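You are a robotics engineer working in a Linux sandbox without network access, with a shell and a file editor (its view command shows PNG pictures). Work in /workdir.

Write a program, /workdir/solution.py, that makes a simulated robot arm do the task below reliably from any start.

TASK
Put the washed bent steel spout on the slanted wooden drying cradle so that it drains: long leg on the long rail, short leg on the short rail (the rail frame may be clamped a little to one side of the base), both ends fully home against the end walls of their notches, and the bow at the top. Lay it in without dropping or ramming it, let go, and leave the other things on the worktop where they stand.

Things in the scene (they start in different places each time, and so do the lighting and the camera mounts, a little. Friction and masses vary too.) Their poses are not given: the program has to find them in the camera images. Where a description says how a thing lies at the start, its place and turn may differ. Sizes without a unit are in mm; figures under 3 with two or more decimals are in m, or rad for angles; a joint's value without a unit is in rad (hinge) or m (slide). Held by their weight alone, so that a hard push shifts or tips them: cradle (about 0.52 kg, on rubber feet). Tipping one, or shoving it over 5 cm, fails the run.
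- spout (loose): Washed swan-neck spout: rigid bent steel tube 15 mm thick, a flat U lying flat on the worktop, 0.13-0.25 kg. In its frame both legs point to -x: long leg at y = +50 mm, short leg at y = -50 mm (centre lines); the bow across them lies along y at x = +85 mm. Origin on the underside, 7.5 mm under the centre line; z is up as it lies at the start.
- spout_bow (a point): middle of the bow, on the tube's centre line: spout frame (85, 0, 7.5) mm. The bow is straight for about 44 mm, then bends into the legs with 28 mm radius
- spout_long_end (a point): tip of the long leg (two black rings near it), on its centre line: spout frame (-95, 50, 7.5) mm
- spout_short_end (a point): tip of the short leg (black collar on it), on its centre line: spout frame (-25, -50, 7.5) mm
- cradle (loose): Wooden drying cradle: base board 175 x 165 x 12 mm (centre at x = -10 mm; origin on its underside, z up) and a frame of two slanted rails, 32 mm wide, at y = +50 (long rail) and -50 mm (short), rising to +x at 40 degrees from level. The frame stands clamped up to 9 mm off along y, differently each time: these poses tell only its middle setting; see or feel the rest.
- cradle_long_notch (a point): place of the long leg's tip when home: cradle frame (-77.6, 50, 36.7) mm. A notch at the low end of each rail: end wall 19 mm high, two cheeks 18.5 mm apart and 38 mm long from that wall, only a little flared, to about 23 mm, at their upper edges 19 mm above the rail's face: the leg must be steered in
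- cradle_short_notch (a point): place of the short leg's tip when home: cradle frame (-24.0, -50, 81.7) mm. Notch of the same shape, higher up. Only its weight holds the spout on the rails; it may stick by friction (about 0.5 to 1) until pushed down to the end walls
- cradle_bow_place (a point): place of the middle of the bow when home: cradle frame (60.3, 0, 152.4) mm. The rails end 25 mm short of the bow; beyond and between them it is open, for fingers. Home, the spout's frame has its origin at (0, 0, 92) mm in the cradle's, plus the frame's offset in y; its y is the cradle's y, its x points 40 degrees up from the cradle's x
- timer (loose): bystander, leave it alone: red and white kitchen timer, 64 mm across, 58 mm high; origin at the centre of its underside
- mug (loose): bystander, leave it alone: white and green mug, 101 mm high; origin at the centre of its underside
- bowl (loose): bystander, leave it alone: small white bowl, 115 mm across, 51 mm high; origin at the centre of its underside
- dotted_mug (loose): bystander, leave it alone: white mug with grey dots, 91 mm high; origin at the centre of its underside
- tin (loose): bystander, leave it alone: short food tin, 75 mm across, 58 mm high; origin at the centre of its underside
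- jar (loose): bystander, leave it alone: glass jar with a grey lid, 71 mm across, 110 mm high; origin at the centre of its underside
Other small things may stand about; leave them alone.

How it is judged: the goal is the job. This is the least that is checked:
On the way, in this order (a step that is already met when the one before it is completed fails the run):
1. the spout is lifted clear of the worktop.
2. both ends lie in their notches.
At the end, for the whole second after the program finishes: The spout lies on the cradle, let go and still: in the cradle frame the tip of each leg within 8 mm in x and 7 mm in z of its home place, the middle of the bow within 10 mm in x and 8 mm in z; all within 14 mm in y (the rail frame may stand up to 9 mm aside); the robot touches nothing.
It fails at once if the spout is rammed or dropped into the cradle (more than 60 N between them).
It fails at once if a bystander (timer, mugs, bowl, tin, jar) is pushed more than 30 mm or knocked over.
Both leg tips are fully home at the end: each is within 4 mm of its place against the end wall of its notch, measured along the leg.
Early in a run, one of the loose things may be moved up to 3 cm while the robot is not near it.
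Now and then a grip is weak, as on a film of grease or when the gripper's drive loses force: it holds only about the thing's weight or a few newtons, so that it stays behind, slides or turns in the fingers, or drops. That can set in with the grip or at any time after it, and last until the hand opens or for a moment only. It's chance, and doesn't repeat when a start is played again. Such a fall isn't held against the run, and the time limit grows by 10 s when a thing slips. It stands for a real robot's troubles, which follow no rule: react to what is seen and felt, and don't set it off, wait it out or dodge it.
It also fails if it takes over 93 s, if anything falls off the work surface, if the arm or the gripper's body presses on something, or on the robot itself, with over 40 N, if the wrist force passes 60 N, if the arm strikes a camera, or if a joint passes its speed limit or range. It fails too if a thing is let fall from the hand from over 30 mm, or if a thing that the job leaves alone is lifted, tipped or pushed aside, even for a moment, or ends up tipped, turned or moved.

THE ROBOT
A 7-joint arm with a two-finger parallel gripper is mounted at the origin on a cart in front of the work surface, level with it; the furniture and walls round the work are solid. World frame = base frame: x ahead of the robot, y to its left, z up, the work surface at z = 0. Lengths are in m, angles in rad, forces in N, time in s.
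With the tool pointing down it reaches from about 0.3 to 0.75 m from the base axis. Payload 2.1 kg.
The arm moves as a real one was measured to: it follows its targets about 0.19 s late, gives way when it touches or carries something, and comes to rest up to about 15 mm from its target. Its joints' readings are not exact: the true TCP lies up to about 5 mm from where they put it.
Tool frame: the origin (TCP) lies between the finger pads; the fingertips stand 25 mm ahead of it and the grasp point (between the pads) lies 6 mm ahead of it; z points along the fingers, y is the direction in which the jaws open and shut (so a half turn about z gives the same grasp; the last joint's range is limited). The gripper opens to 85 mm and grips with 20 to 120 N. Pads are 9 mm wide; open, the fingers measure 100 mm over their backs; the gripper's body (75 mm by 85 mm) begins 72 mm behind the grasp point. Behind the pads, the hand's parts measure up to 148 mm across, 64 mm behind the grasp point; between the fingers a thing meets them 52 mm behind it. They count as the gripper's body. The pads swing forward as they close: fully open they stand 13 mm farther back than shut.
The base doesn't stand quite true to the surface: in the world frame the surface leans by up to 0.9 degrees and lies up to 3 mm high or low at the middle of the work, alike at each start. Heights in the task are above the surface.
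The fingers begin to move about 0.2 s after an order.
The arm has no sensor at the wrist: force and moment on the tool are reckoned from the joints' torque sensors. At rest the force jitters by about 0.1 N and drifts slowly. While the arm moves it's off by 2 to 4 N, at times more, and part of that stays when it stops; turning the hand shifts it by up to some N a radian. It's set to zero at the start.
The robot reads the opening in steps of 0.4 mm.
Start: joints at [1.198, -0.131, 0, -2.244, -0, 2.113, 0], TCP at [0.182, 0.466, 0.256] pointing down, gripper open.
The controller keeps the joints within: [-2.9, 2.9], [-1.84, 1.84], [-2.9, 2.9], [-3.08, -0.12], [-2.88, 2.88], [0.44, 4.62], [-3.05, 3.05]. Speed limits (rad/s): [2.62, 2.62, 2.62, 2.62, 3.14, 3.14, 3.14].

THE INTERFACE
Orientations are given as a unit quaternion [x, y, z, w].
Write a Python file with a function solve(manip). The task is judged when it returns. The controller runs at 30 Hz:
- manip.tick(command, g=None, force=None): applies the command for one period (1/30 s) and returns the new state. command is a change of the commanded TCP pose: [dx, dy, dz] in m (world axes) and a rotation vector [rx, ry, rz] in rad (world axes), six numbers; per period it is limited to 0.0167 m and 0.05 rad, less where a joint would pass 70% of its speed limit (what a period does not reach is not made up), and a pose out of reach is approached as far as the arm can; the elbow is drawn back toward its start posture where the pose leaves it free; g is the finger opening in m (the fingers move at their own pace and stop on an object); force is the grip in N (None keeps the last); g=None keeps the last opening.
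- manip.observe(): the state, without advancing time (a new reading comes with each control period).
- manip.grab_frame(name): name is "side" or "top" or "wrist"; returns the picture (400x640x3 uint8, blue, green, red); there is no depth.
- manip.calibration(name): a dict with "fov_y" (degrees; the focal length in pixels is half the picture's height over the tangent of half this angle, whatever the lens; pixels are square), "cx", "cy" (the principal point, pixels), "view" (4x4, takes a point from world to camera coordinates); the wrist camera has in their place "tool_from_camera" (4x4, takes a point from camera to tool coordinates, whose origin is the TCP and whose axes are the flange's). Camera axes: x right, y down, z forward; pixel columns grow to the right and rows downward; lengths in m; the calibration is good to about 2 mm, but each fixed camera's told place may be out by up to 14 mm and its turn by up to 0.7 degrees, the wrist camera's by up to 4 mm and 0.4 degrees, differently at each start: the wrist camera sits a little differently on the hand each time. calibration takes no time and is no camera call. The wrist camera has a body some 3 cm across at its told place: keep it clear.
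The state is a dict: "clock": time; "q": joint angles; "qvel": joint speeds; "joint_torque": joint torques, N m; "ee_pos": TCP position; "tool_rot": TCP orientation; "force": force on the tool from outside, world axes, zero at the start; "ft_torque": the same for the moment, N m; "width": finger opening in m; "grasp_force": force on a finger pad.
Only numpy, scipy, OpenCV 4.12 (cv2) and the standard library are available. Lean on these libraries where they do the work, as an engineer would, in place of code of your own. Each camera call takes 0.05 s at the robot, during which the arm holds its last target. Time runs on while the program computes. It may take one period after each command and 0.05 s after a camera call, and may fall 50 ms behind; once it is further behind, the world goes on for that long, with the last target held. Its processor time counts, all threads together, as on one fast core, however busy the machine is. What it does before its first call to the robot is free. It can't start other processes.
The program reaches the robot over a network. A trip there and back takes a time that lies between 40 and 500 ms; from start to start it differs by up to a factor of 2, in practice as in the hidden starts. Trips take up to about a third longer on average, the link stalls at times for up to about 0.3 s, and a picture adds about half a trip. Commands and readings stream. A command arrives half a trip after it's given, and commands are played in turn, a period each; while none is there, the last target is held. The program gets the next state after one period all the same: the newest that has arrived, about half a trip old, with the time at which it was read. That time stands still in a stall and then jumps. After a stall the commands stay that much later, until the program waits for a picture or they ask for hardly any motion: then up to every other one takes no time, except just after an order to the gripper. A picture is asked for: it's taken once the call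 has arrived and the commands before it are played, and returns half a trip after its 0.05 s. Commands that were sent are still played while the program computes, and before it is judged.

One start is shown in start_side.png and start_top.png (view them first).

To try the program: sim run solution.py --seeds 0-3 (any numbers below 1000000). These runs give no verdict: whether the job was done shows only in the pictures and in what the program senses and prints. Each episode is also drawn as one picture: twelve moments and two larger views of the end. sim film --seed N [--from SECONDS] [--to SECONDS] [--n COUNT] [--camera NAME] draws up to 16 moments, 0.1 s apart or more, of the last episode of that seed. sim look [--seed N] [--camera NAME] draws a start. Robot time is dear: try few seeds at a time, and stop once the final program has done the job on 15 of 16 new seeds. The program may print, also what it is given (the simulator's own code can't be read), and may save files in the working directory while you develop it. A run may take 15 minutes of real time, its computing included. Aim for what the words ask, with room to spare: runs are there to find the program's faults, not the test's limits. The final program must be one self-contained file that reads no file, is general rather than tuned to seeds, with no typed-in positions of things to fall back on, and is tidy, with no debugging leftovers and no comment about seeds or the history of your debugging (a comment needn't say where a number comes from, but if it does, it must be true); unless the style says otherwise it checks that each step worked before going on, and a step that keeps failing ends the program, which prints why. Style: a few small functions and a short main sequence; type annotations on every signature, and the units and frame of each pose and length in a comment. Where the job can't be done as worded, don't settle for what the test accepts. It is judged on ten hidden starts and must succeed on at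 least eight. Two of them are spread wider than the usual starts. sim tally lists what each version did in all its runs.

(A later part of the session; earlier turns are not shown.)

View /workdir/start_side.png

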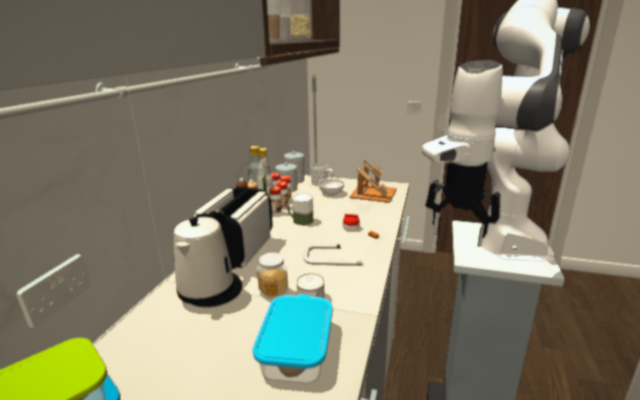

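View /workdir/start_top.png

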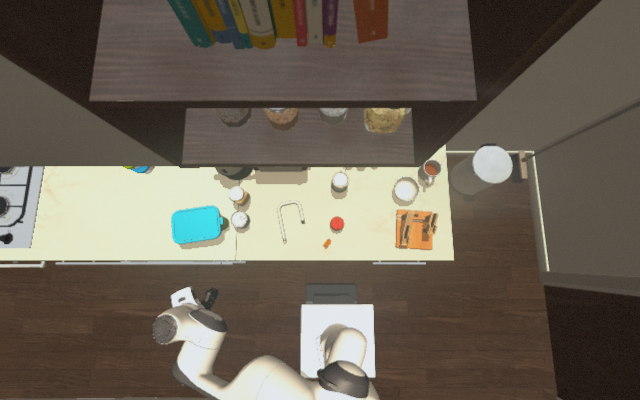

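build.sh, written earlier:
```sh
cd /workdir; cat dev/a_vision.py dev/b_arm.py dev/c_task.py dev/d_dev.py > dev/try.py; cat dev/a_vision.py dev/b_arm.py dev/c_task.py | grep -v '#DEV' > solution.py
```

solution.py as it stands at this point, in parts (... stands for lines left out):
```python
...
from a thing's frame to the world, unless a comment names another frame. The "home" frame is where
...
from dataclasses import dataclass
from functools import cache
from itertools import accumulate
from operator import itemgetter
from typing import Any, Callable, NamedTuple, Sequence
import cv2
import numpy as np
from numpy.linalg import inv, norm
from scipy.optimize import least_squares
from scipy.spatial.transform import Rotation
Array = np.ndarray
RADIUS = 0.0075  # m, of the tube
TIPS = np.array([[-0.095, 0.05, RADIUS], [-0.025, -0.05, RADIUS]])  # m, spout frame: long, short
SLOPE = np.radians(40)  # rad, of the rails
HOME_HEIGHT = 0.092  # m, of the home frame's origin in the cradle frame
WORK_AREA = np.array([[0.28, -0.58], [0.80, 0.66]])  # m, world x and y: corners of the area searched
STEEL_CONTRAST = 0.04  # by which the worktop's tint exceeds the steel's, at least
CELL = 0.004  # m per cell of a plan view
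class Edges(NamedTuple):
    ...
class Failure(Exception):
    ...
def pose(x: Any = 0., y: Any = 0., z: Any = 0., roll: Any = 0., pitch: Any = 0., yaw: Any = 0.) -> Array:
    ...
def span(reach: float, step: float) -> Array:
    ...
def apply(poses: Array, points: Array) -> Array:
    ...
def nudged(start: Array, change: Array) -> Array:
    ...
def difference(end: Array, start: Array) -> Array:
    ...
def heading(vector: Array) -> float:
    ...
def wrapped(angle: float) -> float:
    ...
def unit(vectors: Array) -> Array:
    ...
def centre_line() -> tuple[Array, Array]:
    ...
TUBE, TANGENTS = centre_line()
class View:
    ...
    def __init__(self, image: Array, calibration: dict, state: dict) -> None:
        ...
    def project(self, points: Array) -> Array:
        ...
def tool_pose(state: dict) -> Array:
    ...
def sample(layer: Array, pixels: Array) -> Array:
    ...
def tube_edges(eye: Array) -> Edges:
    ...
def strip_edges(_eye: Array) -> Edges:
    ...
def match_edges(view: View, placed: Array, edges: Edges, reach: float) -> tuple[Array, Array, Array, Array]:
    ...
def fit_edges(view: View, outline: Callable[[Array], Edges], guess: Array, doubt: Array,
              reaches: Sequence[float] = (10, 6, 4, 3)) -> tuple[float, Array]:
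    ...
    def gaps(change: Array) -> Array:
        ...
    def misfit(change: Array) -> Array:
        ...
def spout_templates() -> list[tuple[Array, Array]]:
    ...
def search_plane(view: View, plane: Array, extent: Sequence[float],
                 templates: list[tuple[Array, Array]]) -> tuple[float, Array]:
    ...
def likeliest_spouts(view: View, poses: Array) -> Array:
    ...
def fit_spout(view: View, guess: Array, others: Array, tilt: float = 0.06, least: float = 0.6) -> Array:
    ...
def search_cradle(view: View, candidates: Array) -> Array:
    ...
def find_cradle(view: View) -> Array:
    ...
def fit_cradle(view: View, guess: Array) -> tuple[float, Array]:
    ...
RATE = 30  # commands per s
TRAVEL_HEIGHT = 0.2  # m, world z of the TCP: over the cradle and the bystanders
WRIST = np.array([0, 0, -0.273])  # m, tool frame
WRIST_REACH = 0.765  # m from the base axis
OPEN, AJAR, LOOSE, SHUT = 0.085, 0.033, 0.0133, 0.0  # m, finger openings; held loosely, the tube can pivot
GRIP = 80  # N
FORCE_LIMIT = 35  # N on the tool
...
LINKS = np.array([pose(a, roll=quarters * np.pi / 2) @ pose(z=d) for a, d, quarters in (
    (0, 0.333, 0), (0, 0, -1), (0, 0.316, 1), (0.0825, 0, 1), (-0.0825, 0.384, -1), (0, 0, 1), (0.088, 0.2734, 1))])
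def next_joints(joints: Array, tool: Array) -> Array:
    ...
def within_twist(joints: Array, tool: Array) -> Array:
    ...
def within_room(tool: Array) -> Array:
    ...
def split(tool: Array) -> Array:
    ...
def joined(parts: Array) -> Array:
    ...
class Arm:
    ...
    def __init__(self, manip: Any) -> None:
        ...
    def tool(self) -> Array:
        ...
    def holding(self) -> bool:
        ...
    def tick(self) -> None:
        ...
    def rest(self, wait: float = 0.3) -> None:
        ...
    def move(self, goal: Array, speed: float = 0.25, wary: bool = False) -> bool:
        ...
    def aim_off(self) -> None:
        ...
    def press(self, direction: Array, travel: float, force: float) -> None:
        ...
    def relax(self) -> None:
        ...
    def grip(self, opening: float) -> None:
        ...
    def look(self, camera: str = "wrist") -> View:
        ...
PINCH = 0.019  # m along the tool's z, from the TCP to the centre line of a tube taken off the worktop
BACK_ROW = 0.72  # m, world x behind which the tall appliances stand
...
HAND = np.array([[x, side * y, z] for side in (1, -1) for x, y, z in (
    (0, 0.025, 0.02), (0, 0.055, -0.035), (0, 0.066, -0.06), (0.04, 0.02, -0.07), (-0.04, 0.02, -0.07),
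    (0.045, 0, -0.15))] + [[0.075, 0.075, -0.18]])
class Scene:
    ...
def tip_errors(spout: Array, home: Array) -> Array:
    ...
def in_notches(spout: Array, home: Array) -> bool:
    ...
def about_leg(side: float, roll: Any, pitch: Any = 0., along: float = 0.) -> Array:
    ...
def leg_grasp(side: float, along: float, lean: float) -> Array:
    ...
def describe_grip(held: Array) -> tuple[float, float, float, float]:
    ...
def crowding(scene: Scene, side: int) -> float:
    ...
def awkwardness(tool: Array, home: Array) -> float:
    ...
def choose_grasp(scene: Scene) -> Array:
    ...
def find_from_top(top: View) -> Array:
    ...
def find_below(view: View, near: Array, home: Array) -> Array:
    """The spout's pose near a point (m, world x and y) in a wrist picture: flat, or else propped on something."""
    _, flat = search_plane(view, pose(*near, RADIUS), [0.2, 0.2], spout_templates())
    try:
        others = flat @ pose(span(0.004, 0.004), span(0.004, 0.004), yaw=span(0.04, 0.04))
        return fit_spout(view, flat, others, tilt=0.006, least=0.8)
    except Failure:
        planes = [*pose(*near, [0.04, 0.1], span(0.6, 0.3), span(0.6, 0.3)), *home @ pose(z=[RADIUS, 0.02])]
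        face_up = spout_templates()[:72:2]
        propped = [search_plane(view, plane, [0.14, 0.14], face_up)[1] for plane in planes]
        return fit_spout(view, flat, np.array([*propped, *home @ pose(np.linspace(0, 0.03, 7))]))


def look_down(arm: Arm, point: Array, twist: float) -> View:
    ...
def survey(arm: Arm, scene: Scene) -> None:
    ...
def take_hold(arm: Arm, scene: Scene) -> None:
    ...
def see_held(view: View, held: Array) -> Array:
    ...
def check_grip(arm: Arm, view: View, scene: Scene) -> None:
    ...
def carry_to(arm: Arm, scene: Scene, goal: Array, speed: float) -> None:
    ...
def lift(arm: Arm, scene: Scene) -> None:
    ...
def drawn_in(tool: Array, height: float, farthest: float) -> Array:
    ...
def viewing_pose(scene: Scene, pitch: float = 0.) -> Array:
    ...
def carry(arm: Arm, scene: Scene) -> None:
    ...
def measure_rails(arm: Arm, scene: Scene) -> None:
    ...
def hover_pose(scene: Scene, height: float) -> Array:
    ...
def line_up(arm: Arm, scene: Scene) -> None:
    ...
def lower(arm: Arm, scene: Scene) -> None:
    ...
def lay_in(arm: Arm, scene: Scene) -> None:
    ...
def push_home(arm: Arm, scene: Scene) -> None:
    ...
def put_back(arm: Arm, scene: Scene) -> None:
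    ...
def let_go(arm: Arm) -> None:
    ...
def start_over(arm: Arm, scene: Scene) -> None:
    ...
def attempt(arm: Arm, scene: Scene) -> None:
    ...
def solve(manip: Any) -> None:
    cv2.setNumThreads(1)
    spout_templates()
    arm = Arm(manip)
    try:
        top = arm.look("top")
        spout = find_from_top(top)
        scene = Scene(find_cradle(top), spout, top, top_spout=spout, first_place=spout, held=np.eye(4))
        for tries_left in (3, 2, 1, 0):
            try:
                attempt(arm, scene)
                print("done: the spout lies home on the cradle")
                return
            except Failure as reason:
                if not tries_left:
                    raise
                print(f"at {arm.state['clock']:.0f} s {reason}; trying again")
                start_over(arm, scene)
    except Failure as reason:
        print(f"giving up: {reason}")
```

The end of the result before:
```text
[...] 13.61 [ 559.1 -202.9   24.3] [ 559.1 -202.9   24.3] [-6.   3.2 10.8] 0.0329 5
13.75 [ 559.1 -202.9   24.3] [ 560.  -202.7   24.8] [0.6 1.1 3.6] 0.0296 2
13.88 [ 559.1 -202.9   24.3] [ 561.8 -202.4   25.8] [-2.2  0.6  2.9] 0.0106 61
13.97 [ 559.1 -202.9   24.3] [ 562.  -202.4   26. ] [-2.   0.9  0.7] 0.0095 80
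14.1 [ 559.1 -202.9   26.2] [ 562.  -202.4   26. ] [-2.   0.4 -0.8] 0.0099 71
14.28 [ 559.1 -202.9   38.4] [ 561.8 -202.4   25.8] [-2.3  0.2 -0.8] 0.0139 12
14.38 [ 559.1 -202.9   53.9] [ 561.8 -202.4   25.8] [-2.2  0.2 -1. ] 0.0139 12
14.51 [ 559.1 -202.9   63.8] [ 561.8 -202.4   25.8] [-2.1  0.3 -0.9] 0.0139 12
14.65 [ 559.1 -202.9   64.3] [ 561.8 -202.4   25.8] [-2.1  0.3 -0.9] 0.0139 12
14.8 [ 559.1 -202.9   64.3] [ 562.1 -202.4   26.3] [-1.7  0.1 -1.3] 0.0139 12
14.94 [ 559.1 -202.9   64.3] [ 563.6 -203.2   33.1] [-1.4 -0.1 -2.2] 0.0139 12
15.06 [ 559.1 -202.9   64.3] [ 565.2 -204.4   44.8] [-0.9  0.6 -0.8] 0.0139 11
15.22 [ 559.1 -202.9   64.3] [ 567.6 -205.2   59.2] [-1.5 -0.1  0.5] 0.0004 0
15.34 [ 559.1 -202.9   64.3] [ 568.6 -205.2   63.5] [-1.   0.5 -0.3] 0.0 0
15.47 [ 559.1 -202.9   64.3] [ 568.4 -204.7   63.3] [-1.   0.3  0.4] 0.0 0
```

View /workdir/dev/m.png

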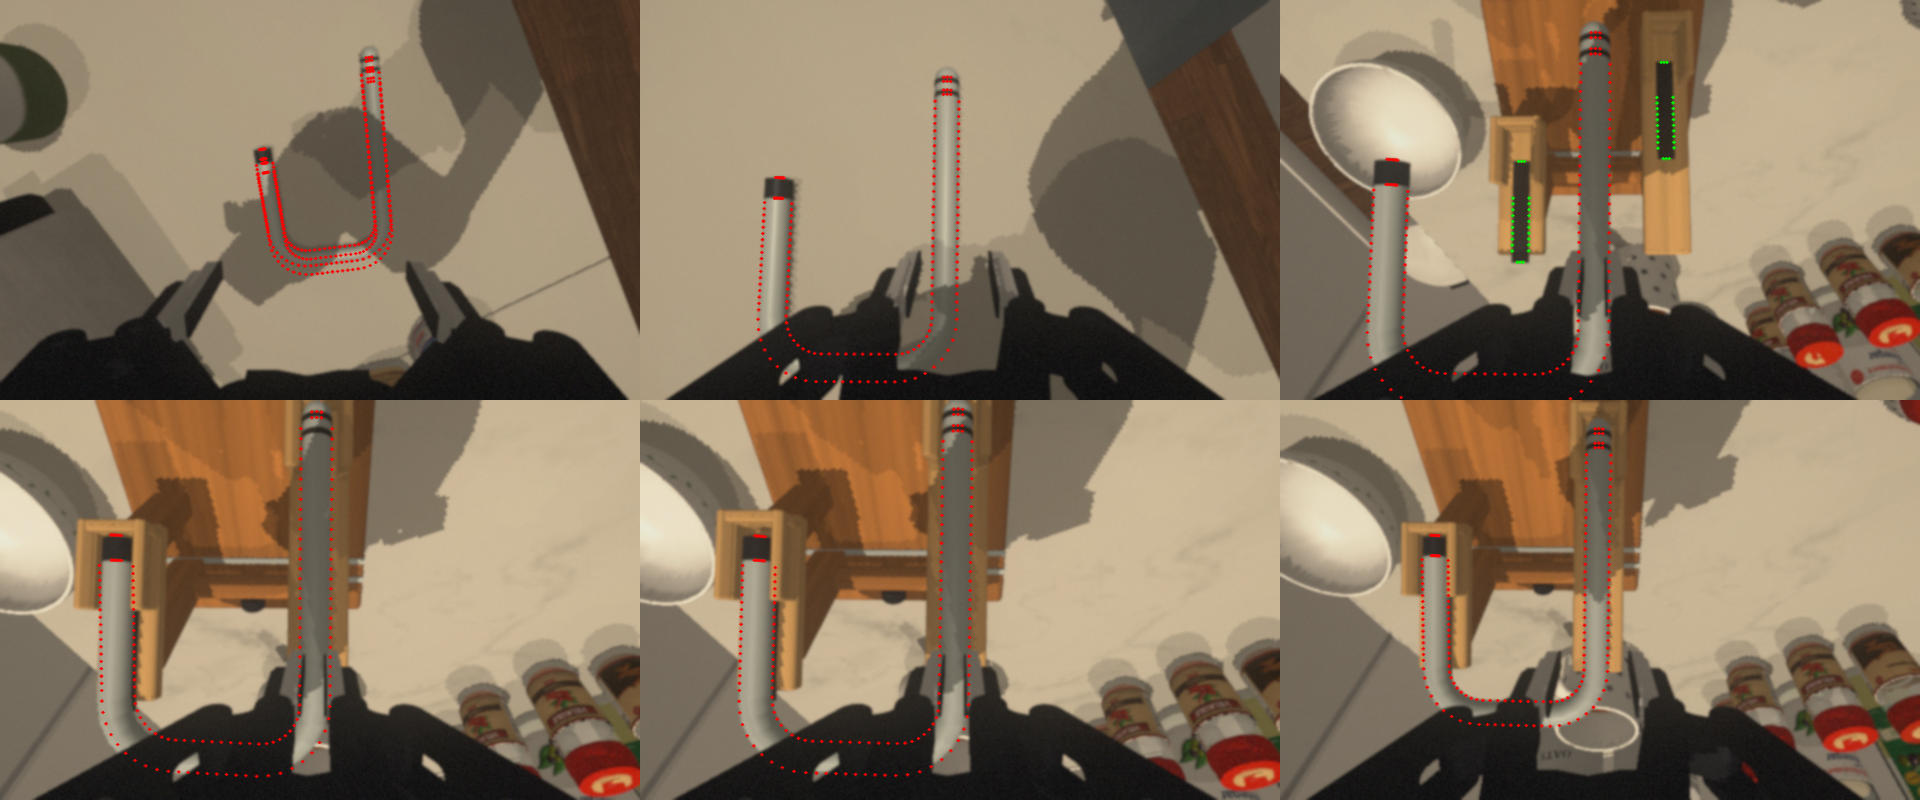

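```bash
cd /workdir; sed -i 's/for tries_left in (3, 2, 1, 0):/for tries_left in reversed(range(6)):/; s/tilt=0.006, least=0.8)/tilt=0.006, least=0.72)/' dev/c_task.py; sh dev/build.sh; awk 'length>120{print FILENAME":"NR": "length}' solution.py; wc -l solution.py; sed -n '108,450p' solution.py
```

```bash
cd /workdir; sleep 1; sed -n '450,800p' solution.py
```

```text
solution.py:148: 125
solution.py:178: 158
solution.py:768: 123
837 solution.py

class View:
    """A picture and the camera that took it."""

    def __init__(self, image: Array, calibration: dict, state: dict) -> None:
        self.image = cv2.GaussianBlur(image.astype(np.float32), (0, 0), 0.7)
        self.focal = len(image) / 2 / np.tan(np.radians(calibration["fov_y"]) / 2)  # pixels
        self.centre = np.array([calibration["cx"], calibration["cy"]])  # pixels
        self.tool = tool_pose(state)
        blue, green, self.red = cv2.split(np.log(self.image + 6))
        self.tint = 1.2 * green - blue - 0.15 * self.red  # steel < worktop < wood, in light or shade
        self.layers = np.dstack([self.tint, self.image[..., 2] / 500, green])
        self.clear = np.ones(image.shape[:2], np.float32)  # 0 where the hand blocks the view
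        if "view" in calibration:
            self.camera = inv(calibration["view"])
        else:
            self.camera = self.tool @ calibration["tool_from_camera"]
            row, column = np.ogrid[:image.shape[0], :image.shape[1]]
            past_pad = abs(column - self.project(self.tool[None, :3, 3])[0, 0]) - 1100 * state["width"]  # pixels
            self.clear[row > np.interp(past_pad, [-15, -14, 45, 75, 120, 270], [358, 244, 244, 286, 297, 384])] = 0

    def project(self, points: Array) -> Array:
        """Pixels of world points (m)."""
        local = apply(inv(self.camera), points)
        return local[..., :2] / np.maximum(local[..., 2:], 0.01) * self.focal + self.centre


def tool_pose(state: dict) -> Array:
    return nudged(np.eye(4), np.r_[state["ee_pos"], Rotation.from_quat(state["tool_rot"]).as_rotvec()])


def sample(layer: Array, pixels: Array) -> Array:
    """A picture's values at a 2-D array of pixels; 0 outside it."""
    return cv2.remap(layer, pixels.astype(np.float32), None, cv2.INTER_LINEAR)


def tube_edges(eye: Array) -> Edges:
    """The spout's outline and the edges of its two rings and its collar, seen from a point (m, spout frame)."""
    side = unit(np.cross(TANGENTS, TUBE - eye))
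    points, normals = [TUBE + 0.0073 * side, TUBE - 0.0073 * side], [side, -side]
    for leg, start, end, count in ((0, 0.0087, 0.0113, 3), (0, 0.0167, 0.0193, 3), (1, 0.0007, 0.0127, 7)):  # m from the tip
        facing = unit((eye - TIPS[leg]) * [0, 1, 1])
        arc = TIPS[leg] + RADIUS * unit(facing + np.outer(np.linspace(-0.3, 0.3, count), np.cross(facing, [1, 0, 0])))
        points += [arc + [start, 0, 0], arc + [end, 0, 0]]
        normals += count * [[-1, 0, 0]] + count * [[1, 0, 0]]
    points = np.vstack(points)
    return Edges(points, np.vstack(normals), np.arange(len(points)) >= 2 * len(TUBE))


def strip_edges(_eye: Array) -> Edges:
    """Outline, in the home frame, of the 69 x 11 mm black strip on each rail, as far as no cheek hides it."""
    points, normals = [], []
    for x, y, _ in TIPS:
        for sign in (-1, 1):
            points += [[x + along, y + sign * 0.0056, 0.0005] for along in np.linspace(0.046, 0.082, 10)]
            points += [[x + 0.055 + sign * 0.0345, y + across, 0.0005] for across in span(0.002, 0.002)]
            normals += 10 * [[0, sign, 0]] + 3 * [[sign, 0, 0]]
    return Edges(np.array(points), np.array(normals), np.full(len(points), True))


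def match_edges(view: View, placed: Array, edges: Edges, reach: float) -> tuple[Array, Array, Array, Array]:
    """Look for each edge point of a placed thing within `reach` pixels along its normal.

    Returns per point the pixel found, the normal in the picture, and whether it is in sight and distinct."""
    pixels = view.project(apply(placed, edges.points))
    across = unit(view.project(apply(placed, edges.points + 0.001 * edges.normals)) - pixels)[:, None]
    steps, along = span(reach, 0.25), across[..., ::-1] * [1, -1]
    lines = pixels[:, None] + steps[:, None] * across
    tint, light, shading = cv2.split(sum(sample(view.layers, lines + k * along + across)
                                         - sample(view.layers, lines + k * along - across) for k in (-2, 0, 2)) / 6)
    rise = cv2.GaussianBlur(np.where(edges.black[:, None], np.minimum(light, 0.15 * shading), np.maximum(tint, -0.3 * tint) + 0.04 * abs(shading)), (9, 1), 2)
    peaks = np.tanh(rise / 0.02) * (rise == cv2.dilate(rise, np.ones((1, 5))))  # of strong edges the nearest wins
    best = np.arange(len(rise)), np.argmax(peaks * (1 - 0.5 * abs(steps / reach)), axis=1)
    seen = sample(view.clear, lines).min(axis=1) > 0.99
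    return lines[best], across[:, 0], seen, seen & (rise[best] > 0.008)


def fit_edges(view: View, outline: Callable[[Array], Edges], guess: Array, doubt: Array,
              reaches: Sequence[float] = (10, 6, 4, 3)) -> tuple[float, Array]:
    """Refine a pose on a thing's edges; returns first how well all its parts agree with the picture (0 to 1).

    doubt is how far the guess may be out, in world axes: three lengths (m), three angles (rad).
    reaches says how far (pixels) to look for the edges in each round."""
    def gaps(change: Array) -> Array:
        return np.sum((view.project(apply(nudged(guess, change * doubt), edges.points)) - found) * across, axis=1)

    def misfit(change: Array) -> Array:
        return np.r_[np.arctan(gaps(change) * 3 / reach) * reach / 3 * distinct, change]

    best = np.zeros(6)
    for reach in reaches:
        placed = nudged(guess, best * doubt)
        edges = outline((inv(placed) @ view.camera)[:3, 3])
        found, across, seen, distinct = match_edges(view, placed, edges, reach)
        best = least_squares(misfit, best, ftol=1e-3, max_nfev=8).x
    agree = distinct & (abs(gaps(best)) < 1.8)
    long_side = edges.points[:, 1] > 0
    parts = [long_side, ~long_side, edges.black]
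    parts += [marks for marks in (edges.black & long_side, edges.black & ~long_side) if seen[marks].any()]
    shares = [agree[part].sum() / max(seen[part].sum(), part.sum() / 5) for part in parts]
    return (min(shares) + np.mean(shares)) / 2, nudged(guess, best * doubt)


@cache
def spout_templates() -> list[tuple[Array, Array]]:
    """Plan-view templates of the spout, on either face and every 5 degrees, each with its pose in the plan."""
    templates = []
    for turned in pose(roll=[0, np.pi], yaw=np.radians(np.arange(0, 360, 5))) @ pose(z=-RADIUS):
        line = np.round((apply(turned, TUBE)[:, :2] / CELL + 32) * 16).astype(np.int32)
        core, band = (cv2.polylines(np.zeros((65, 65), np.float32), [line], False, 1, width, shift=4)
                      for width in (2, 10))
        templates.append((core / core.sum() - (band - core) / (band - core).sum(), turned))
    return templates


def search_plane(view: View, plane: Array, extent: Sequence[float],
                 templates: list[tuple[Array, Array]]) -> tuple[float, Array]:
    """Score and pose of the best match for a spout in a frame's x-y plane, within extent (m) of its origin."""
    x, y = np.meshgrid(span(extent[0], CELL), span(extent[1], CELL))
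    pixels = view.project(apply(plane, np.dstack([x, y, 0 * x])))
    plan, seen = sample(view.tint, pixels), sample(view.clear, pixels) > 0.99
    if not seen.any():
        return 0.0, plane
    plan = np.where(seen, np.minimum(plan, np.median(plan[seen]) + STEEL_CONTRAST), -1)
    ridges = cv2.morphologyEx(plan, cv2.MORPH_BLACKHAT, cv2.getStructuringElement(cv2.MORPH_ELLIPSE, (7, 7)))
    ridges = np.pad(np.minimum(ridges / STEEL_CONTRAST, 1) * seen, 16)
    matches = []
    for template, turned in templates:
        _, score, _, (column, row) = cv2.minMaxLoc(cv2.matchTemplate(ridges, template, cv2.TM_CCORR))
        matches.append((score, (row + 16, column + 16), turned))
    score, cell, turned = max(matches, key=itemgetter(0))
    return score, plane @ pose(x[cell], y[cell]) @ turned


def likeliest_spouts(view: View, poses: Array) -> Array:
    """The few of a stack of poses that best put black at the rings and collar, and steel along the tube."""
    probes = TIPS[[0, 0, 1, 1, 0, 1]] + np.outer([0.01, 0.018, 0.002, 0.01, 0.028, 0.02], [1, 0, 0])
    darkest = sample(cv2.erode(view.red, np.ones((7, 7))), view.project(apply(poses, probes + [0, 0, 0.004])))
    marks = (np.clip(darkest[:, [4, 4, 5, 5]] - darkest[:, :4], 0, 0.4) * (darkest[:, :4] > 0)).mean(axis=1)
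    kept = np.argsort(-marks)[:600]
    points = apply(poses[kept], TUBE[::2])
    tangents = TANGENTS[::2] @ np.swapaxes(poses[kept, :3, :3], 1, 2)
    side = RADIUS * unit(np.cross(tangents, points - view.camera[:3, 3]))
    tints = np.array([sample(view.tint, view.project(points + k * side)) for k in (-1.4, 1.4, -0.6, 0.6)])
    contrast = np.clip((tints[:2] - tints[2:]) / STEEL_CONTRAST, 0, 1).mean(axis=0)
    seen = sample(view.clear, view.project(points))
    return poses[kept[np.argsort(-marks[kept] - (contrast * seen).sum(axis=1) / (seen.sum(axis=1) + 8))[:6]]]


def fit_spout(view: View, guess: Array, others: Array, tilt: float = 0.06, least: float = 0.6) -> Array:
    """The spout's pose in a wrist picture, refined from a guess or else from the likeliest of other poses.

    Their tilt may be out by about `tilt` rad. The result must agree with the picture by at least `least`."""
    doubt = np.array([0.006, 0.006, 0.006, tilt, tilt, 0.06])  # m, rad
    fits = [fit_edges(view, tube_edges, guess, doubt, (4, 3, 3)), fit_edges(view, tube_edges, guess, doubt)]
    if max(fits, key=itemgetter(0))[0] < 0.8:
        fits += [fit_edges(view, tube_edges, other, doubt) for other in likeliest_spouts(view, others)]
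        fits.append(fit_edges(view, tube_edges, max(fits, key=itemgetter(0))[1], doubt))
    agreement, spout = max(fits, key=itemgetter(0))
    if agreement < least:
        raise Failure("the spout is not seen where it was expected")
    return spout


def search_cradle(view: View, candidates: Array) -> Array:
    """Of a stack of home poses, the one that best puts wood on the rails and none on their strips."""
    strips = np.array([[x + along, y, 0] for x, y, _ in TIPS for along in np.linspace(0.028, 0.083, 8)])
    rails = np.vstack([strips + [0, 0.0105, 0], strips - [0, 0.0105, 0], TIPS + [0.012, 0, -RADIUS],
                       np.linspace([0.001, 0.05, 0], [0.053, 0.05, 0], 8)])
    woodiness = np.sqrt(np.maximum(view.image[..., 2] - 1.4 * view.image[..., 0], 0))
    on_rails = sample(woodiness * view.clear, view.project(apply(candidates, rails))).mean(axis=1)
    on_strips = sample(view.red.max() - view.red, view.project(apply(candidates, strips))).mean(axis=1)
    return candidates[np.argmax(on_rails * on_strips)]


def find_cradle(view: View) -> Array:
    """Rough home pose from the top picture: the cradle is the largest patch of bright orange."""
    y, x = np.mgrid[WORK_AREA[0, 1]:WORK_AREA[1, 1]:0.005, WORK_AREA[0, 0]:WORK_AREA[1, 0]:0.005]
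    blue, green, red = cv2.split(sample(view.image, view.project(np.dstack([x, y, np.full_like(x, 0.03)]))))
    orange = cv2.GaussianBlur(np.clip(np.minimum(red - blue, 3 * (green - blue)), 50, 110), (0, 0), 10)
    if orange.max() < 65:
        raise Failure("no cradle is seen on the worktop")
    k = np.argmax(orange)
    return search_cradle(view, pose(x.flat[k] + span(0.024, 0.004), y.flat[k] + span(0.024, 0.004), HOME_HEIGHT,
                                    pitch=-SLOPE, yaw=span(1.4, 0.05)))


def fit_cradle(view: View, guess: Array) -> tuple[float, Array]:
    """How well a wrist picture shows the strips of both rails (0 to 1), and the home pose that they give."""
    rough = search_cradle(view, pose(guess[0, 3] + span(0.06, 0.006), guess[1, 3] + span(0.06, 0.003), HOME_HEIGHT,
                                     pitch=-SLOPE, yaw=heading(guess[:3, 0]) + span(0.24, 0.04)))
    agreement, home = fit_edges(view, strip_edges, rough, np.array([0.01, 0.01, 0.006, 0.01, 0.01, 0.06]))
    return agreement, home


# ---------------------------------------------------------------- moving

RATE = 30  # commands per s
TRAVEL_HEIGHT = 0.2  # m, world z of the TCP: over the cradle and the bystanders
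WRIST = np.array([0, 0, -0.273])  # m, tool frame
WRIST_REACH = 0.765  # m from the base axis
OPEN, AJAR, LOOSE, SHUT = 0.085, 0.033, 0.0133, 0.0  # m, finger openings; held loosely, the tube can pivot
GRIP = 80  # N
FORCE_LIMIT = 35  # N on the tool
# Each joint's frame in the one before (m, rad); the last is moved out to the TCP.
LINKS = np.array([pose(a, roll=quarters * np.pi / 2) @ pose(z=d) for a, d, quarters in (
    (0, 0.333, 0), (0, 0, -1), (0, 0.316, 1), (0.0825, 0, 1), (-0.0825, 0.384, -1), (0, 0, 1), (0.088, 0.2734, 1))])


def next_joints(joints: Array, tool: Array) -> Array:
    """Joint angles (rad) that the controller will choose for a nearby tool pose."""
    frames = np.array(list(accumulate(LINKS @ pose(yaw=joints), np.matmul)))
    axes, origins = frames[:, :3, 2], frames[:, :3, 3]
    jacobian = np.hstack([np.cross(axes, origins[-1] - origins), axes]).T
    elbow = -0.02 * joints * [0, 0, 1, 0, 1, 0, 0]
    return joints + elbow + np.linalg.pinv(jacobian) @ (difference(tool, frames[-1]) - jacobian @ elbow)


def within_twist(joints: Array, tool: Array) -> Array:
    """A tool pose near these joint angles (rad), twisted back as far as the last joint's range needs."""
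    for _ in range(4):
        last = next_joints(joints, tool)[6]
        if abs(last) <= 2.99:
            break
        tool = tool @ pose(yaw=np.sign(last) * 2.99 - last)
    return tool


def within_room(tool: Array) -> Array:
    """A tool pose, drawn in as far as the reach needs and lowered for the wrist to clear the wall cupboard."""
    wrist, top = apply(tool, np.array([WRIST, [0, 0, -0.355]]))  # m, world
    inward = min(0, WRIST_REACH - norm(wrist[:2])) * unit(wrist[:2])
    down = min(0, 0.545 + 3 * max(0, 0.52 - top[0]) - top[2])
    return nudged(tool, np.r_[inward, down, 0, 0, 0])


def split(tool: Array) -> Array:
    """A tool pose as position (m), lean (rotation vector, rad) and twist from facing outward (rad)."""
    x, y, z, w = Rotation.from_matrix(tool[:3, :3] * [1, -1, -1]).as_quat()
    yaw = 2 * np.arctan2(z, w)
    lean = (Rotation.from_quat([x, y, z, w]) * Rotation.from_euler("z", -yaw)).as_rotvec()
    return np.r_[tool[:3, 3], lean, wrapped(yaw - heading(tool[:3, 3]))]


def joined(parts: Array) -> Array:
    """The tool pose that splits into these parts."""
    return nudged(pose(roll=np.pi, yaw=heading(parts) + parts[6]), parts[:6])


class Arm:
    """Smooth moves of a soft arm whose readings come late."""

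    def __init__(self, manip: Any) -> None:
        self.manip = manip
        self.state = manip.observe()
        self.goal = self.sent = self.tool  # tool poses: wanted, and last commanded
        self.joints = np.array(self.state["q"])  # rad, for the goal
        self.bias = np.zeros(6)  # nudge (m, rad) added to the goal against joint friction and load
        self.eased_bias = np.zeros(6)
        self.opening = OPEN
        self.parked = self.last_held_at = self.tool  # tool poses: out of the top camera's way; with the spout
        self.trips: list[float] = []  # s, over the network and back

    @property
    def tool(self) -> Array:
        return tool_pose(self.state)

    @property
    def holding(self) -> bool:
        return self.opening < AJAR and 0.004 < self.state["width"] < 0.022

    def tick(self) -> None:
        self.eased_bias += 0.35 * (self.bias - self.eased_bias)
        target = nudged(self.goal, self.eased_bias)
        self.state = self.manip.tick(difference(target, self.sent), self.opening, GRIP)
        self.sent, self.joints = target, next_joints(self.joints, self.goal)
        if self.holding:
            self.last_held_at = self.tool

    def rest(self, wait: float = 0.3) -> None:
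        """Hold until the readings are `wait` s past the last command and show the tool at rest."""
        due = self.state["clock"] + np.median(self.trips) + wait
        while self.state["clock"] < due + 1:
            before, since = self.tool, self.state["clock"]
            while self.state["clock"] < since + 0.09:
                self.tick()
            if self.state["clock"] > due and norm(difference(self.tool, before)[:3]) < 0.0005:
                return

    def move(self, goal: Array, speed: float = 0.25, wary: bool = False) -> bool:
        """Send the tool straight to a pose at a mean speed (m/s), twisting the way the last joint can.

        A wary move stops short, and returns False, when the grip is felt to fade."""
        start, end = split(self.goal), split(goal)
        if abs(end[6] - start[6]) > 5.6:
            end[6] = start[6] + wrapped(end[6] - start[6])
        end[6] = np.clip(end[6], -3.06, 3.06)
        change, phase = end - start, 0.0
        carrying, pad_force = self.holding, self.state["grasp_force"]
        seconds = max(norm(change[:3]) / speed, norm(change[3:6]) / 0.35, abs(change[6]) / 0.9, 0.3)
        while phase < 1:
            for slowing in 0.7 ** np.arange(8):
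                ahead = min(1, phase + slowing / (seconds * RATE))
                tool = within_twist(self.joints, within_room(joined(start + change * ahead ** 2 * (3 - 2 * ahead))))
                step, swing = difference(tool, self.goal), abs(next_joints(self.joints, tool) - self.joints).max()
                if norm(step[:3]) < 0.0135 and norm(step[3:]) < 0.046 and swing < 0.05:
                    break
            phase, self.goal = ahead, tool
            self.tick()
            if norm(self.state["force"]) > FORCE_LIMIT:
                self.relax()
                raise Failure("the hand ran into something")
            if carrying and not self.holding:
                raise Failure("the spout slipped out of the hand")
            if wary and self.state["grasp_force"] < pad_force - 15:
                return False
        return True

    def aim_off(self) -> None:
        """Add to the bias what the resting tool still misses of its goal."""
        most = np.repeat([0.015, 0.05], 3)  # m, rad
        self.bias = self.bias + np.clip(difference(self.goal, self.tool), -most, most)

    def press(self, direction: Array, travel: float, force: float) -> None:
        """Creep along a world direction until `force` N resists, or the target has gone `travel` m."""
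        free, step = np.array(self.state["force"]), 0.0007  # N, m
        for _ in range(int(travel / step)):
            self.goal = nudged(self.goal, np.r_[direction * step, 0, 0, 0])
            self.tick()
            if (free - self.state["force"]) @ direction > force:
                break
        self.rest(0.15)

    def relax(self) -> None:
        """Stop pushing: ease the target back to where the tool is."""
        self.goal = self.tool
        self.bias, self.eased_bias = np.zeros(6), difference(self.sent, self.goal)

    def grip(self, opening: float) -> None:
        """Set the finger opening (m) and wait for the fingers."""
        self.opening = opening
        self.rest(0.5)
```

```text

    def look(self, camera: str = "wrist") -> View:
        asked = self.manip.observe()["clock"]
        image = self.manip.grab_frame(camera)
        self.state = self.manip.observe()
        self.joints = next_joints(np.array(self.state["q"]), self.goal)
        self.trips.append(np.clip((self.state["clock"] - asked - 0.05) / 1.5, 0.05, 0.65))
        return View(image, self.manip.calibration(camera), self.state)


# ---------------------------------------------------------------- finding and taking the spout

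PINCH = 0.019  # m along the tool's z, from the TCP to the centre line of a tube taken off the worktop
BACK_ROW = 0.72  # m, world x behind which the tall appliances stand
# Outermost points of the fingers, knuckles, body and wrist handle (m, tool frame).
HAND = np.array([[x, side * y, z] for side in (1, -1) for x, y, z in (
    (0, 0.025, 0.02), (0, 0.055, -0.035), (0, 0.066, -0.06), (0.04, 0.02, -0.07), (-0.04, 0.02, -0.07),
    (0.045, 0, -0.15))] + [[0.075, 0.075, -0.18]])


@dataclass
class Scene:
    """What is known of the things."""
    home: Array  # pose of the home frame
    spout: Array  # pose of the spout when it was last seen lying
    top: View  # the picture from above at the start
    top_spout: Array  # pose of the spout according to that picture
    first_place: Array  # pose of the spout where it first lay, which is clear of other things
    held: Array  # pose of the spout in the tool frame, while it is held
    surveyed: bool = False  # whether first_place has been measured from close by


def tip_errors(spout: Array, home: Array) -> Array:
    """How far (m, home frame) the long and the short tip are from their places."""
    return apply(inv(home) @ spout, TIPS) - TIPS


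def in_notches(spout: Array, home: Array) -> bool:
    return bool(np.all(abs(tip_errors(spout, home)) < [0.034, 0.005, 0.011]))


def about_leg(side: float, roll: Any, pitch: Any = 0., along: float = 0.) -> Array:
    """Turns (rad), in the spout frame, about the point at x = along (m) on a leg (+1 long, -1 short)."""
    pivot = pose(along, side * 0.05, RADIUS)
    return pivot @ pose(roll=roll, pitch=pitch) @ inv(pivot)


def leg_grasp(side: float, along: float, lean: float) -> Array:
    """Tool pose in the spout frame: on a leg at x = along (m), leaning (rad) towards the bow."""
    return pose(along, side * 0.05, RADIUS, np.pi, lean) @ pose(z=-PINCH)


def describe_grip(held: Array) -> tuple[float, float, float, float]:
    """Side, place along the leg (m), lean (rad) and the other leg's droop (rad), for a spout in the tool frame."""
    along, across, _, _ = inv(held) @ [0, 0, PINCH, 1]
    side = np.sign(across)
    return side, along, np.arctan2(-held[2, 0], held[0, 0]), side * np.arctan2(held[1, 2], -held[1, 1])


def crowding(scene: Scene, side: int) -> float:
    """Share of the room for the knuckles outside a leg that was not bare worktop in the top picture."""
    top, spout = scene.top, scene.top_spout @ inv(scene.first_place) @ scene.spout
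    x, y = np.meshgrid(np.linspace(0.015, 0.075, 12), np.linspace(0.088, 0.118, 7))  # m, spout frame
    room = sample(top.image, top.project(apply(spout, np.dstack([x, side * y, 0 * x])) + [0, 0, 0.05]))
    bare = sample(top.image, top.project(apply(scene.top_spout, np.dstack([x - 0.02, y - 0.1, 0 * x]))))
    unlike = abs(room - np.median(bare, axis=(0, 1)))
    return float(np.mean(unlike.max(axis=2) > 14) + np.mean(np.ptp(unlike, axis=2) > 45))


def awkwardness(tool: Array, home: Array) -> float:
    """Cost of a tool pose that nears the back row or the cradle, or the limits of the arm."""
    hand = apply(tool, HAND)
    x, y, z = apply(inv(home @ pose(pitch=SLOPE) @ pose(z=-HOME_HEIGHT)), hand).T  # m, cradle frame
    cradle_top = np.maximum(0.02, np.minimum(0.14, 0.125 + x * np.tan(SLOPE)) * (abs(y) < 0.08))  # m
    in_cradle = np.min([0.1 - abs(x + 0.01), 0.095 - abs(y), cradle_top - z], axis=0).max()  # m
    reach = norm(apply(tool, WRIST)[0, :2])  # m
    lengths = [hand[:, 0].max() - BACK_ROW, reach - WRIST_REACH, 0.39 - reach, 3 * in_cradle]  # m too far
    angles = [2 * (np.arccos(min(1, -tool[2, 2])) - 0.45), abs(split(tool)[6]) - 2.95]  # rad of lean and twist too many
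    return 150 * np.maximum(lengths, 0).sum() + 15 * np.maximum(angles, 0).sum()


def choose_grasp(scene: Scene) -> Array:
    """Tool pose in the spout frame, about abreast of the centre of mass, with the jaws near level.

    Best is the long leg and a lean of half the rails' slope, where the surroundings allow it."""
    if in_notches(scene.spout, scene.home):
        return leg_grasp(1, 0.024, SLOPE / 2)
    roll = np.arctan2(scene.spout[2, 1], scene.spout[2, 2])
    options = []
    for side, along in ((1, 0.024), (-1, 0.036)):
        side_cost = 10 * crowding(scene, side) - 0.7 * side
        for lean in np.radians([-15, 0, 10, 15, 20]):
            grasp = about_leg(side, np.clip(roll, -0.25, 0.25) - roll) @ leg_grasp(side, along, lean)
            options.append((side_cost + 25 * (0.4 - lean) ** 2 + awkwardness(scene.spout @ grasp, scene.home), grasp))
    return min(options, key=itemgetter(0))[1]


def find_from_top(top: View) -> Array:
    """Rough pose of the spout lying flat on the worktop."""
    worktop = pose(*WORK_AREA.mean(axis=0), RADIUS)
    score, spout = search_plane(top, worktop, np.ptp(WORK_AREA, axis=0) / 2, spout_templates())
    if score < 0.35:
        raise Failure("no spout is seen on the worktop")
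    return spout


def find_below(view: View, near: Array, home: Array) -> Array:
    """The spout's pose near a point (m, world x and y) in a wrist picture: flat, or else propped on something."""
    _, flat = search_plane(view, pose(*near, RADIUS), [0.2, 0.2], spout_templates())
    try:
        others = flat @ pose(span(0.004, 0.004), span(0.004, 0.004), yaw=span(0.04, 0.04))
        return fit_spout(view, flat, others, tilt=0.006, least=0.72)
    except Failure:
        planes = [*pose(*near, [0.04, 0.1], span(0.6, 0.3), span(0.6, 0.3)), *home @ pose(z=[RADIUS, 0.02])]
        face_up = spout_templates()[:72:2]
        propped = [search_plane(view, plane, [0.14, 0.14], face_up)[1] for plane in planes]
        return fit_spout(view, flat, np.array([*propped, *home @ pose(np.linspace(0, 0.03, 7))]))


def look_down(arm: Arm, point: Array, twist: float) -> View:
    """A wrist picture from above a point (m, world x and y), with the open hand twisted (rad) from facing outward."""
    arm.opening = OPEN
    arm.move(pose(*point, TRAVEL_HEIGHT, np.pi, yaw=heading(point) + np.clip(twist, -2.85, 2.85)))
    arm.rest()
    return arm.look()


def survey(arm: Arm, scene: Scene) -> None:
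    """Measure the lying spout from close above."""
    view = look_down(arm, scene.spout[:2, 3], split(scene.spout @ choose_grasp(scene))[6])
    agreement, spout = fit_edges(view, tube_edges, scene.spout, np.array([0.01, 0.01, 0.006, 0.006, 0.006, 0.06]))
    scene.spout = spout if agreement > 0.85 else find_below(view, scene.spout[:2, 3], scene.home)
    if not scene.surveyed:
        scene.first_place, scene.surveyed = scene.spout, True


def take_hold(arm: Arm, scene: Scene) -> None:
    """Close the fingers on a leg, after feeling for the worktop or rail under it."""
    grasp = choose_grasp(scene)
    tool, on_rails = scene.spout @ grasp, in_notches(scene.spout, scene.home)
    up = scene.home[:3, 2] if on_rails else np.array([0, 0, 1])
    arm.opening = AJAR
    arm.move(pose(*up * min(0.09, max(0.04, TRAVEL_HEIGHT - tool[2, 3]))) @ tool)
    arm.move(pose(*up * 0.04) @ tool, 0.1)
    arm.rest()
    shifted = scene.spout @ pose(span(0.036, 0.003), span(0.036, 0.003), yaw=span(0.12, 0.04))
    scene.spout = fit_spout(arm.look(), scene.spout, shifted, tilt=0.008)
    tool[:3, 3] = (scene.spout @ grasp)[:3, 3]
    arm.aim_off()
    arm.move(pose(*up * 0.023) @ tool, 0.07)
    arm.rest()
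    arm.aim_off()
    arm.move(pose(*up * 0.001) @ tool, 0.035)
    if on_rails or tool[2, 3] < 0.038:
        arm.press(-up, 0.024, 3)
        arm.relax()
    else:
        arm.rest()
    if difference(arm.tool, tool)[:3] @ up > 0.008:
        raise Failure("the fingers do not get down beside the leg")
    arm.grip(SHUT)
    arm.last_held_at = arm.tool
    if not arm.holding:
        raise Failure("the fingers missed the spout")
    scene.held = inv(grasp)


def see_held(view: View, held: Array) -> Array:
    """The spout's pose in the tool frame, given where it was before it may have turned or slid."""
    side, along, _, droop = describe_grip(held)
    turns = about_leg(side, -side * droop) @ about_leg(side, side * np.arange(-0.3, 1.8, 0.06), span(0.8, 0.05), along)
    others = (turns[:, None] @ pose(span(0.024, 0.004))).reshape(-1, 4, 4)
    return inv(view.tool) @ fit_spout(view, view.tool @ held, view.tool @ held @ others)


def check_grip(arm: Arm, view: View, scene: Scene) -> None:
    """Measure the spout in the hand; it must still lie so that it can be laid in."""
    if not arm.holding:
        raise Failure("the spout slipped out of the hand")
    scene.held = see_held(view, scene.held)
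    side, along, lean, droop = describe_grip(scene.held)
    if abs(droop) > 0.13 or not -0.05 < lean < 0.75 or along < (-0.02 if side > 0 else 0.024):
        raise Failure("the spout lies askew in the fingers")


def carry_to(arm: Arm, scene: Scene, goal: Array, speed: float) -> None:
    """Move the loaded tool to a pose (speed in m/s); if the grip fades, stop and see what became of the spout."""
    while not arm.move(goal, speed, wary=True):
        arm.rest()
        check_grip(arm, arm.look(), scene)


def lift(arm: Arm, scene: Scene) -> None:
    """Raise the spout a little, see that it came along, then raise it over everything."""
    arm.move(pose(z=0.04) @ arm.goal, 0.08)
    arm.rest()
    check_grip(arm, arm.look(), scene)
    carry_to(arm, scene, pose(z=max(0, TRAVEL_HEIGHT - arm.goal[2, 3])) @ arm.goal, 0.15)


# ---------------------------------------------------------------- laying it in

def drawn_in(tool: Array, height: float, farthest: float) -> Array:
    """A tool pose shifted to a world z (m) and to a world x (m) of at most `farthest`."""
    return pose(min(0, farthest - tool[0, 3]), 0, height - tool[2, 3]) @ tool


def viewing_pose(scene: Scene, pitch: float = 0.) -> Array:
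    """Tool pose that holds the spout above and beside the rails, its tips raised by pitch (rad)."""
    side, along, _, _ = describe_grip(scene.held)
    return scene.home @ pose(0.04, -side * 0.05, 0.065) @ about_leg(side, 0., pitch, along) @ inv(scene.held)


def carry(arm: Arm, scene: Scene) -> None:
    """Bring the spout over the cradle, nearly level and clear of the back row while it turns."""
    carry_to(arm, scene, drawn_in(arm.goal, max(TRAVEL_HEIGHT, arm.goal[2, 3]), 0.55), 0.15)
    carry_to(arm, scene, drawn_in(viewing_pose(scene, 0.5), TRAVEL_HEIGHT + 0.005, 0.55), 0.2)


def measure_rails(arm: Arm, scene: Scene) -> None:
    """Measure rails and spout in one picture, so that the camera's own error cancels."""
    for _ in range(3):
        arm.move(viewing_pose(scene), 0.12)
        arm.rest(0.4)
        view = arm.look()
        agreement, home = fit_cradle(view, scene.home)
        check_grip(arm, view, scene)
        scene.home = home
        if agreement > 0.75 and abs((inv(home) @ view.tool)[1, 3]) < 0.02:
            return
    raise Failure("the rails are not seen clearly")


def hover_pose(scene: Scene, height: float) -> Array:
    """Tool pose on the line of descent, with the spout `height` m off the rails and short of the end walls."""
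    return scene.home @ pose(0.006 + 0.6 * height, 0, height) @ inv(scene.held)


def line_up(arm: Arm, scene: Scene) -> None:
    """Bring the tips just over their notches, along the line of descent so that joint friction stays alike."""
    arm.move(hover_pose(scene, 0.062), 0.07)
    arm.move(hover_pose(scene, 0.042), 0.06)
    arm.rest()
    arm.aim_off()
    arm.move(hover_pose(scene, 0.028), 0.05)
    for _ in range(4):
        arm.rest()
        arm.aim_off()
        if abs(tip_errors(arm.tool @ scene.held, scene.home)[:, 1]).max() < 0.0018:
            return


def lower(arm: Arm, scene: Scene) -> None:
    """See that the tips are over the notches, lower them between the cheeks, and see that they went in."""
    view = arm.look()
    errors = tip_errors(view.tool @ see_held(view, scene.held), scene.home)
    if abs(errors[:, 1]).max() > 0.007 or errors[:, 0].min() < 0.005:
        raise Failure("the tips are not over the notches")
    arm.move(hover_pose(scene, -0.002), 0.03)
    arm.rest()
    view = arm.look()
    spout = view.tool @ see_held(view, scene.held)
    if not in_notches(spout, scene.home):
        raise Failure("the legs did not go into the notches")


def lay_in(arm: Arm, scene: Scene) -> None:
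    """Steer both legs into their notches, backing off for a second try if need be."""
    for last_try in (False, True):
        measure_rails(arm, scene)
        line_up(arm, scene)
        try:
            return lower(arm, scene)
        except Failure as reason:
            if last_try or not arm.holding:
                raise
            print(f"{reason}; backing off")
            arm.move(hover_pose(scene, 0.062), 0.07)
            arm.rest()
            check_grip(arm, arm.look(), scene)


def push_home(arm: Arm, scene: Scene) -> None:
    """Slide the spout down against the end walls, let go, and see that it lies there."""
    down_rails = scene.home[:3, :3] @ unit(np.array([-1, 0, 0.1]))  # easing off the rails, against their friction
    arm.press(down_rails, 0.03, 6)
    if tip_errors(arm.tool @ scene.held, scene.home)[:, 0].max() > 0.002:
        arm.press(down_rails, 0.008, 3)
    arm.relax()
    arm.grip(AJAR)
    arm.move(pose(*scene.home[:3, :3] @ [0, 0, 0.05]) @ arm.goal, 0.08)
    arm.rest()
    scene.spout = scene.home  # where to look again if it is not seen now
    scene.spout = fit_spout(arm.look(), scene.home, scene.home @ pose(span(0.036, 0.002), span(0.008, 0.002)))
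    errors = tip_errors(scene.spout, scene.home)
    print("tips from home (mm along, across, above the rails):", np.round(1000 * errors, 1).tolist())
    if not in_notches(scene.spout, scene.home) or errors[:, 0].max() > 0.003:
        raise Failure("the tips are not fully home")


# ---------------------------------------------------------------- starting over

def put_back(arm: Arm, scene: Scene) -> None:
    """Lay the spout flat where it came from; a drooping leg lands first and the held one swings down about it."""
    side, along, lean, _ = describe_grip(scene.held)
    if norm(arm.tool[:2, 3] - scene.first_place[:2, 3]) > 0.1:
        above = scene.first_place @ pose(0, -side * 0.05, 0.17) @ leg_grasp(side, along, np.clip(lean, -0.35, 0.35))
        for waypoint in (drawn_in(arm.goal, 0.28, np.inf), drawn_in(arm.goal, 0.28, 0.46),
                         drawn_in(above, 0.28, 0.46), above):
            arm.move(waypoint, 0.2)
        arm.rest()
        try:
            scene.held = see_held(arm.look(), scene.held)
        except Failure:  # hanging straight down, one leg hides the other
            scene.held = inv(leg_grasp(side, along, lean)) @ about_leg(side, side * np.pi / 2)
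    side, along, lean, droop = describe_grip(scene.held)
    grasp = leg_grasp(side, along, np.clip(lean, -0.35, 0.35))
    for angle in np.linspace(max(droop, 0), 0, 2 + int(max(droop, 0) / 0.3)):
        arm.move(scene.first_place @ pose(0, -side * 0.1 * (1 - np.cos(angle)), 0.1 * np.sin(angle) - 0.008) @ grasp, 0.06)
        arm.opening = LOOSE
    arm.rest()
    arm.relax()


def let_go(arm: Arm) -> None:
    """Open the fingers and raise them clear."""
    arm.grip(AJAR)
    arm.move(pose(z=max(0, 0.17 - arm.goal[2, 3])) @ arm.goal)


def start_over(arm: Arm, scene: Scene) -> None:
    """Empty the hand gently and find the spout again."""
    arm.rest(0.1)
    if arm.opening >= AJAR and in_notches(scene.spout, scene.home):
        return
    if arm.holding:
        try:
            put_back(arm, scene)
            let_go(arm)
            scene.spout = scene.first_place
            return
        except Failure:
            if arm.holding:
                raise
    near = arm.last_held_at[:2, 3] if arm.opening < AJAR else scene.spout[:2, 3]
    let_go(arm)
    try:
        scene.spout = find_below(look_down(arm, near, split(arm.goal)[6]), near, scene.home)
    except Failure:
        arm.move(arm.parked)
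        scene.spout = find_from_top(arm.look("top"))
```

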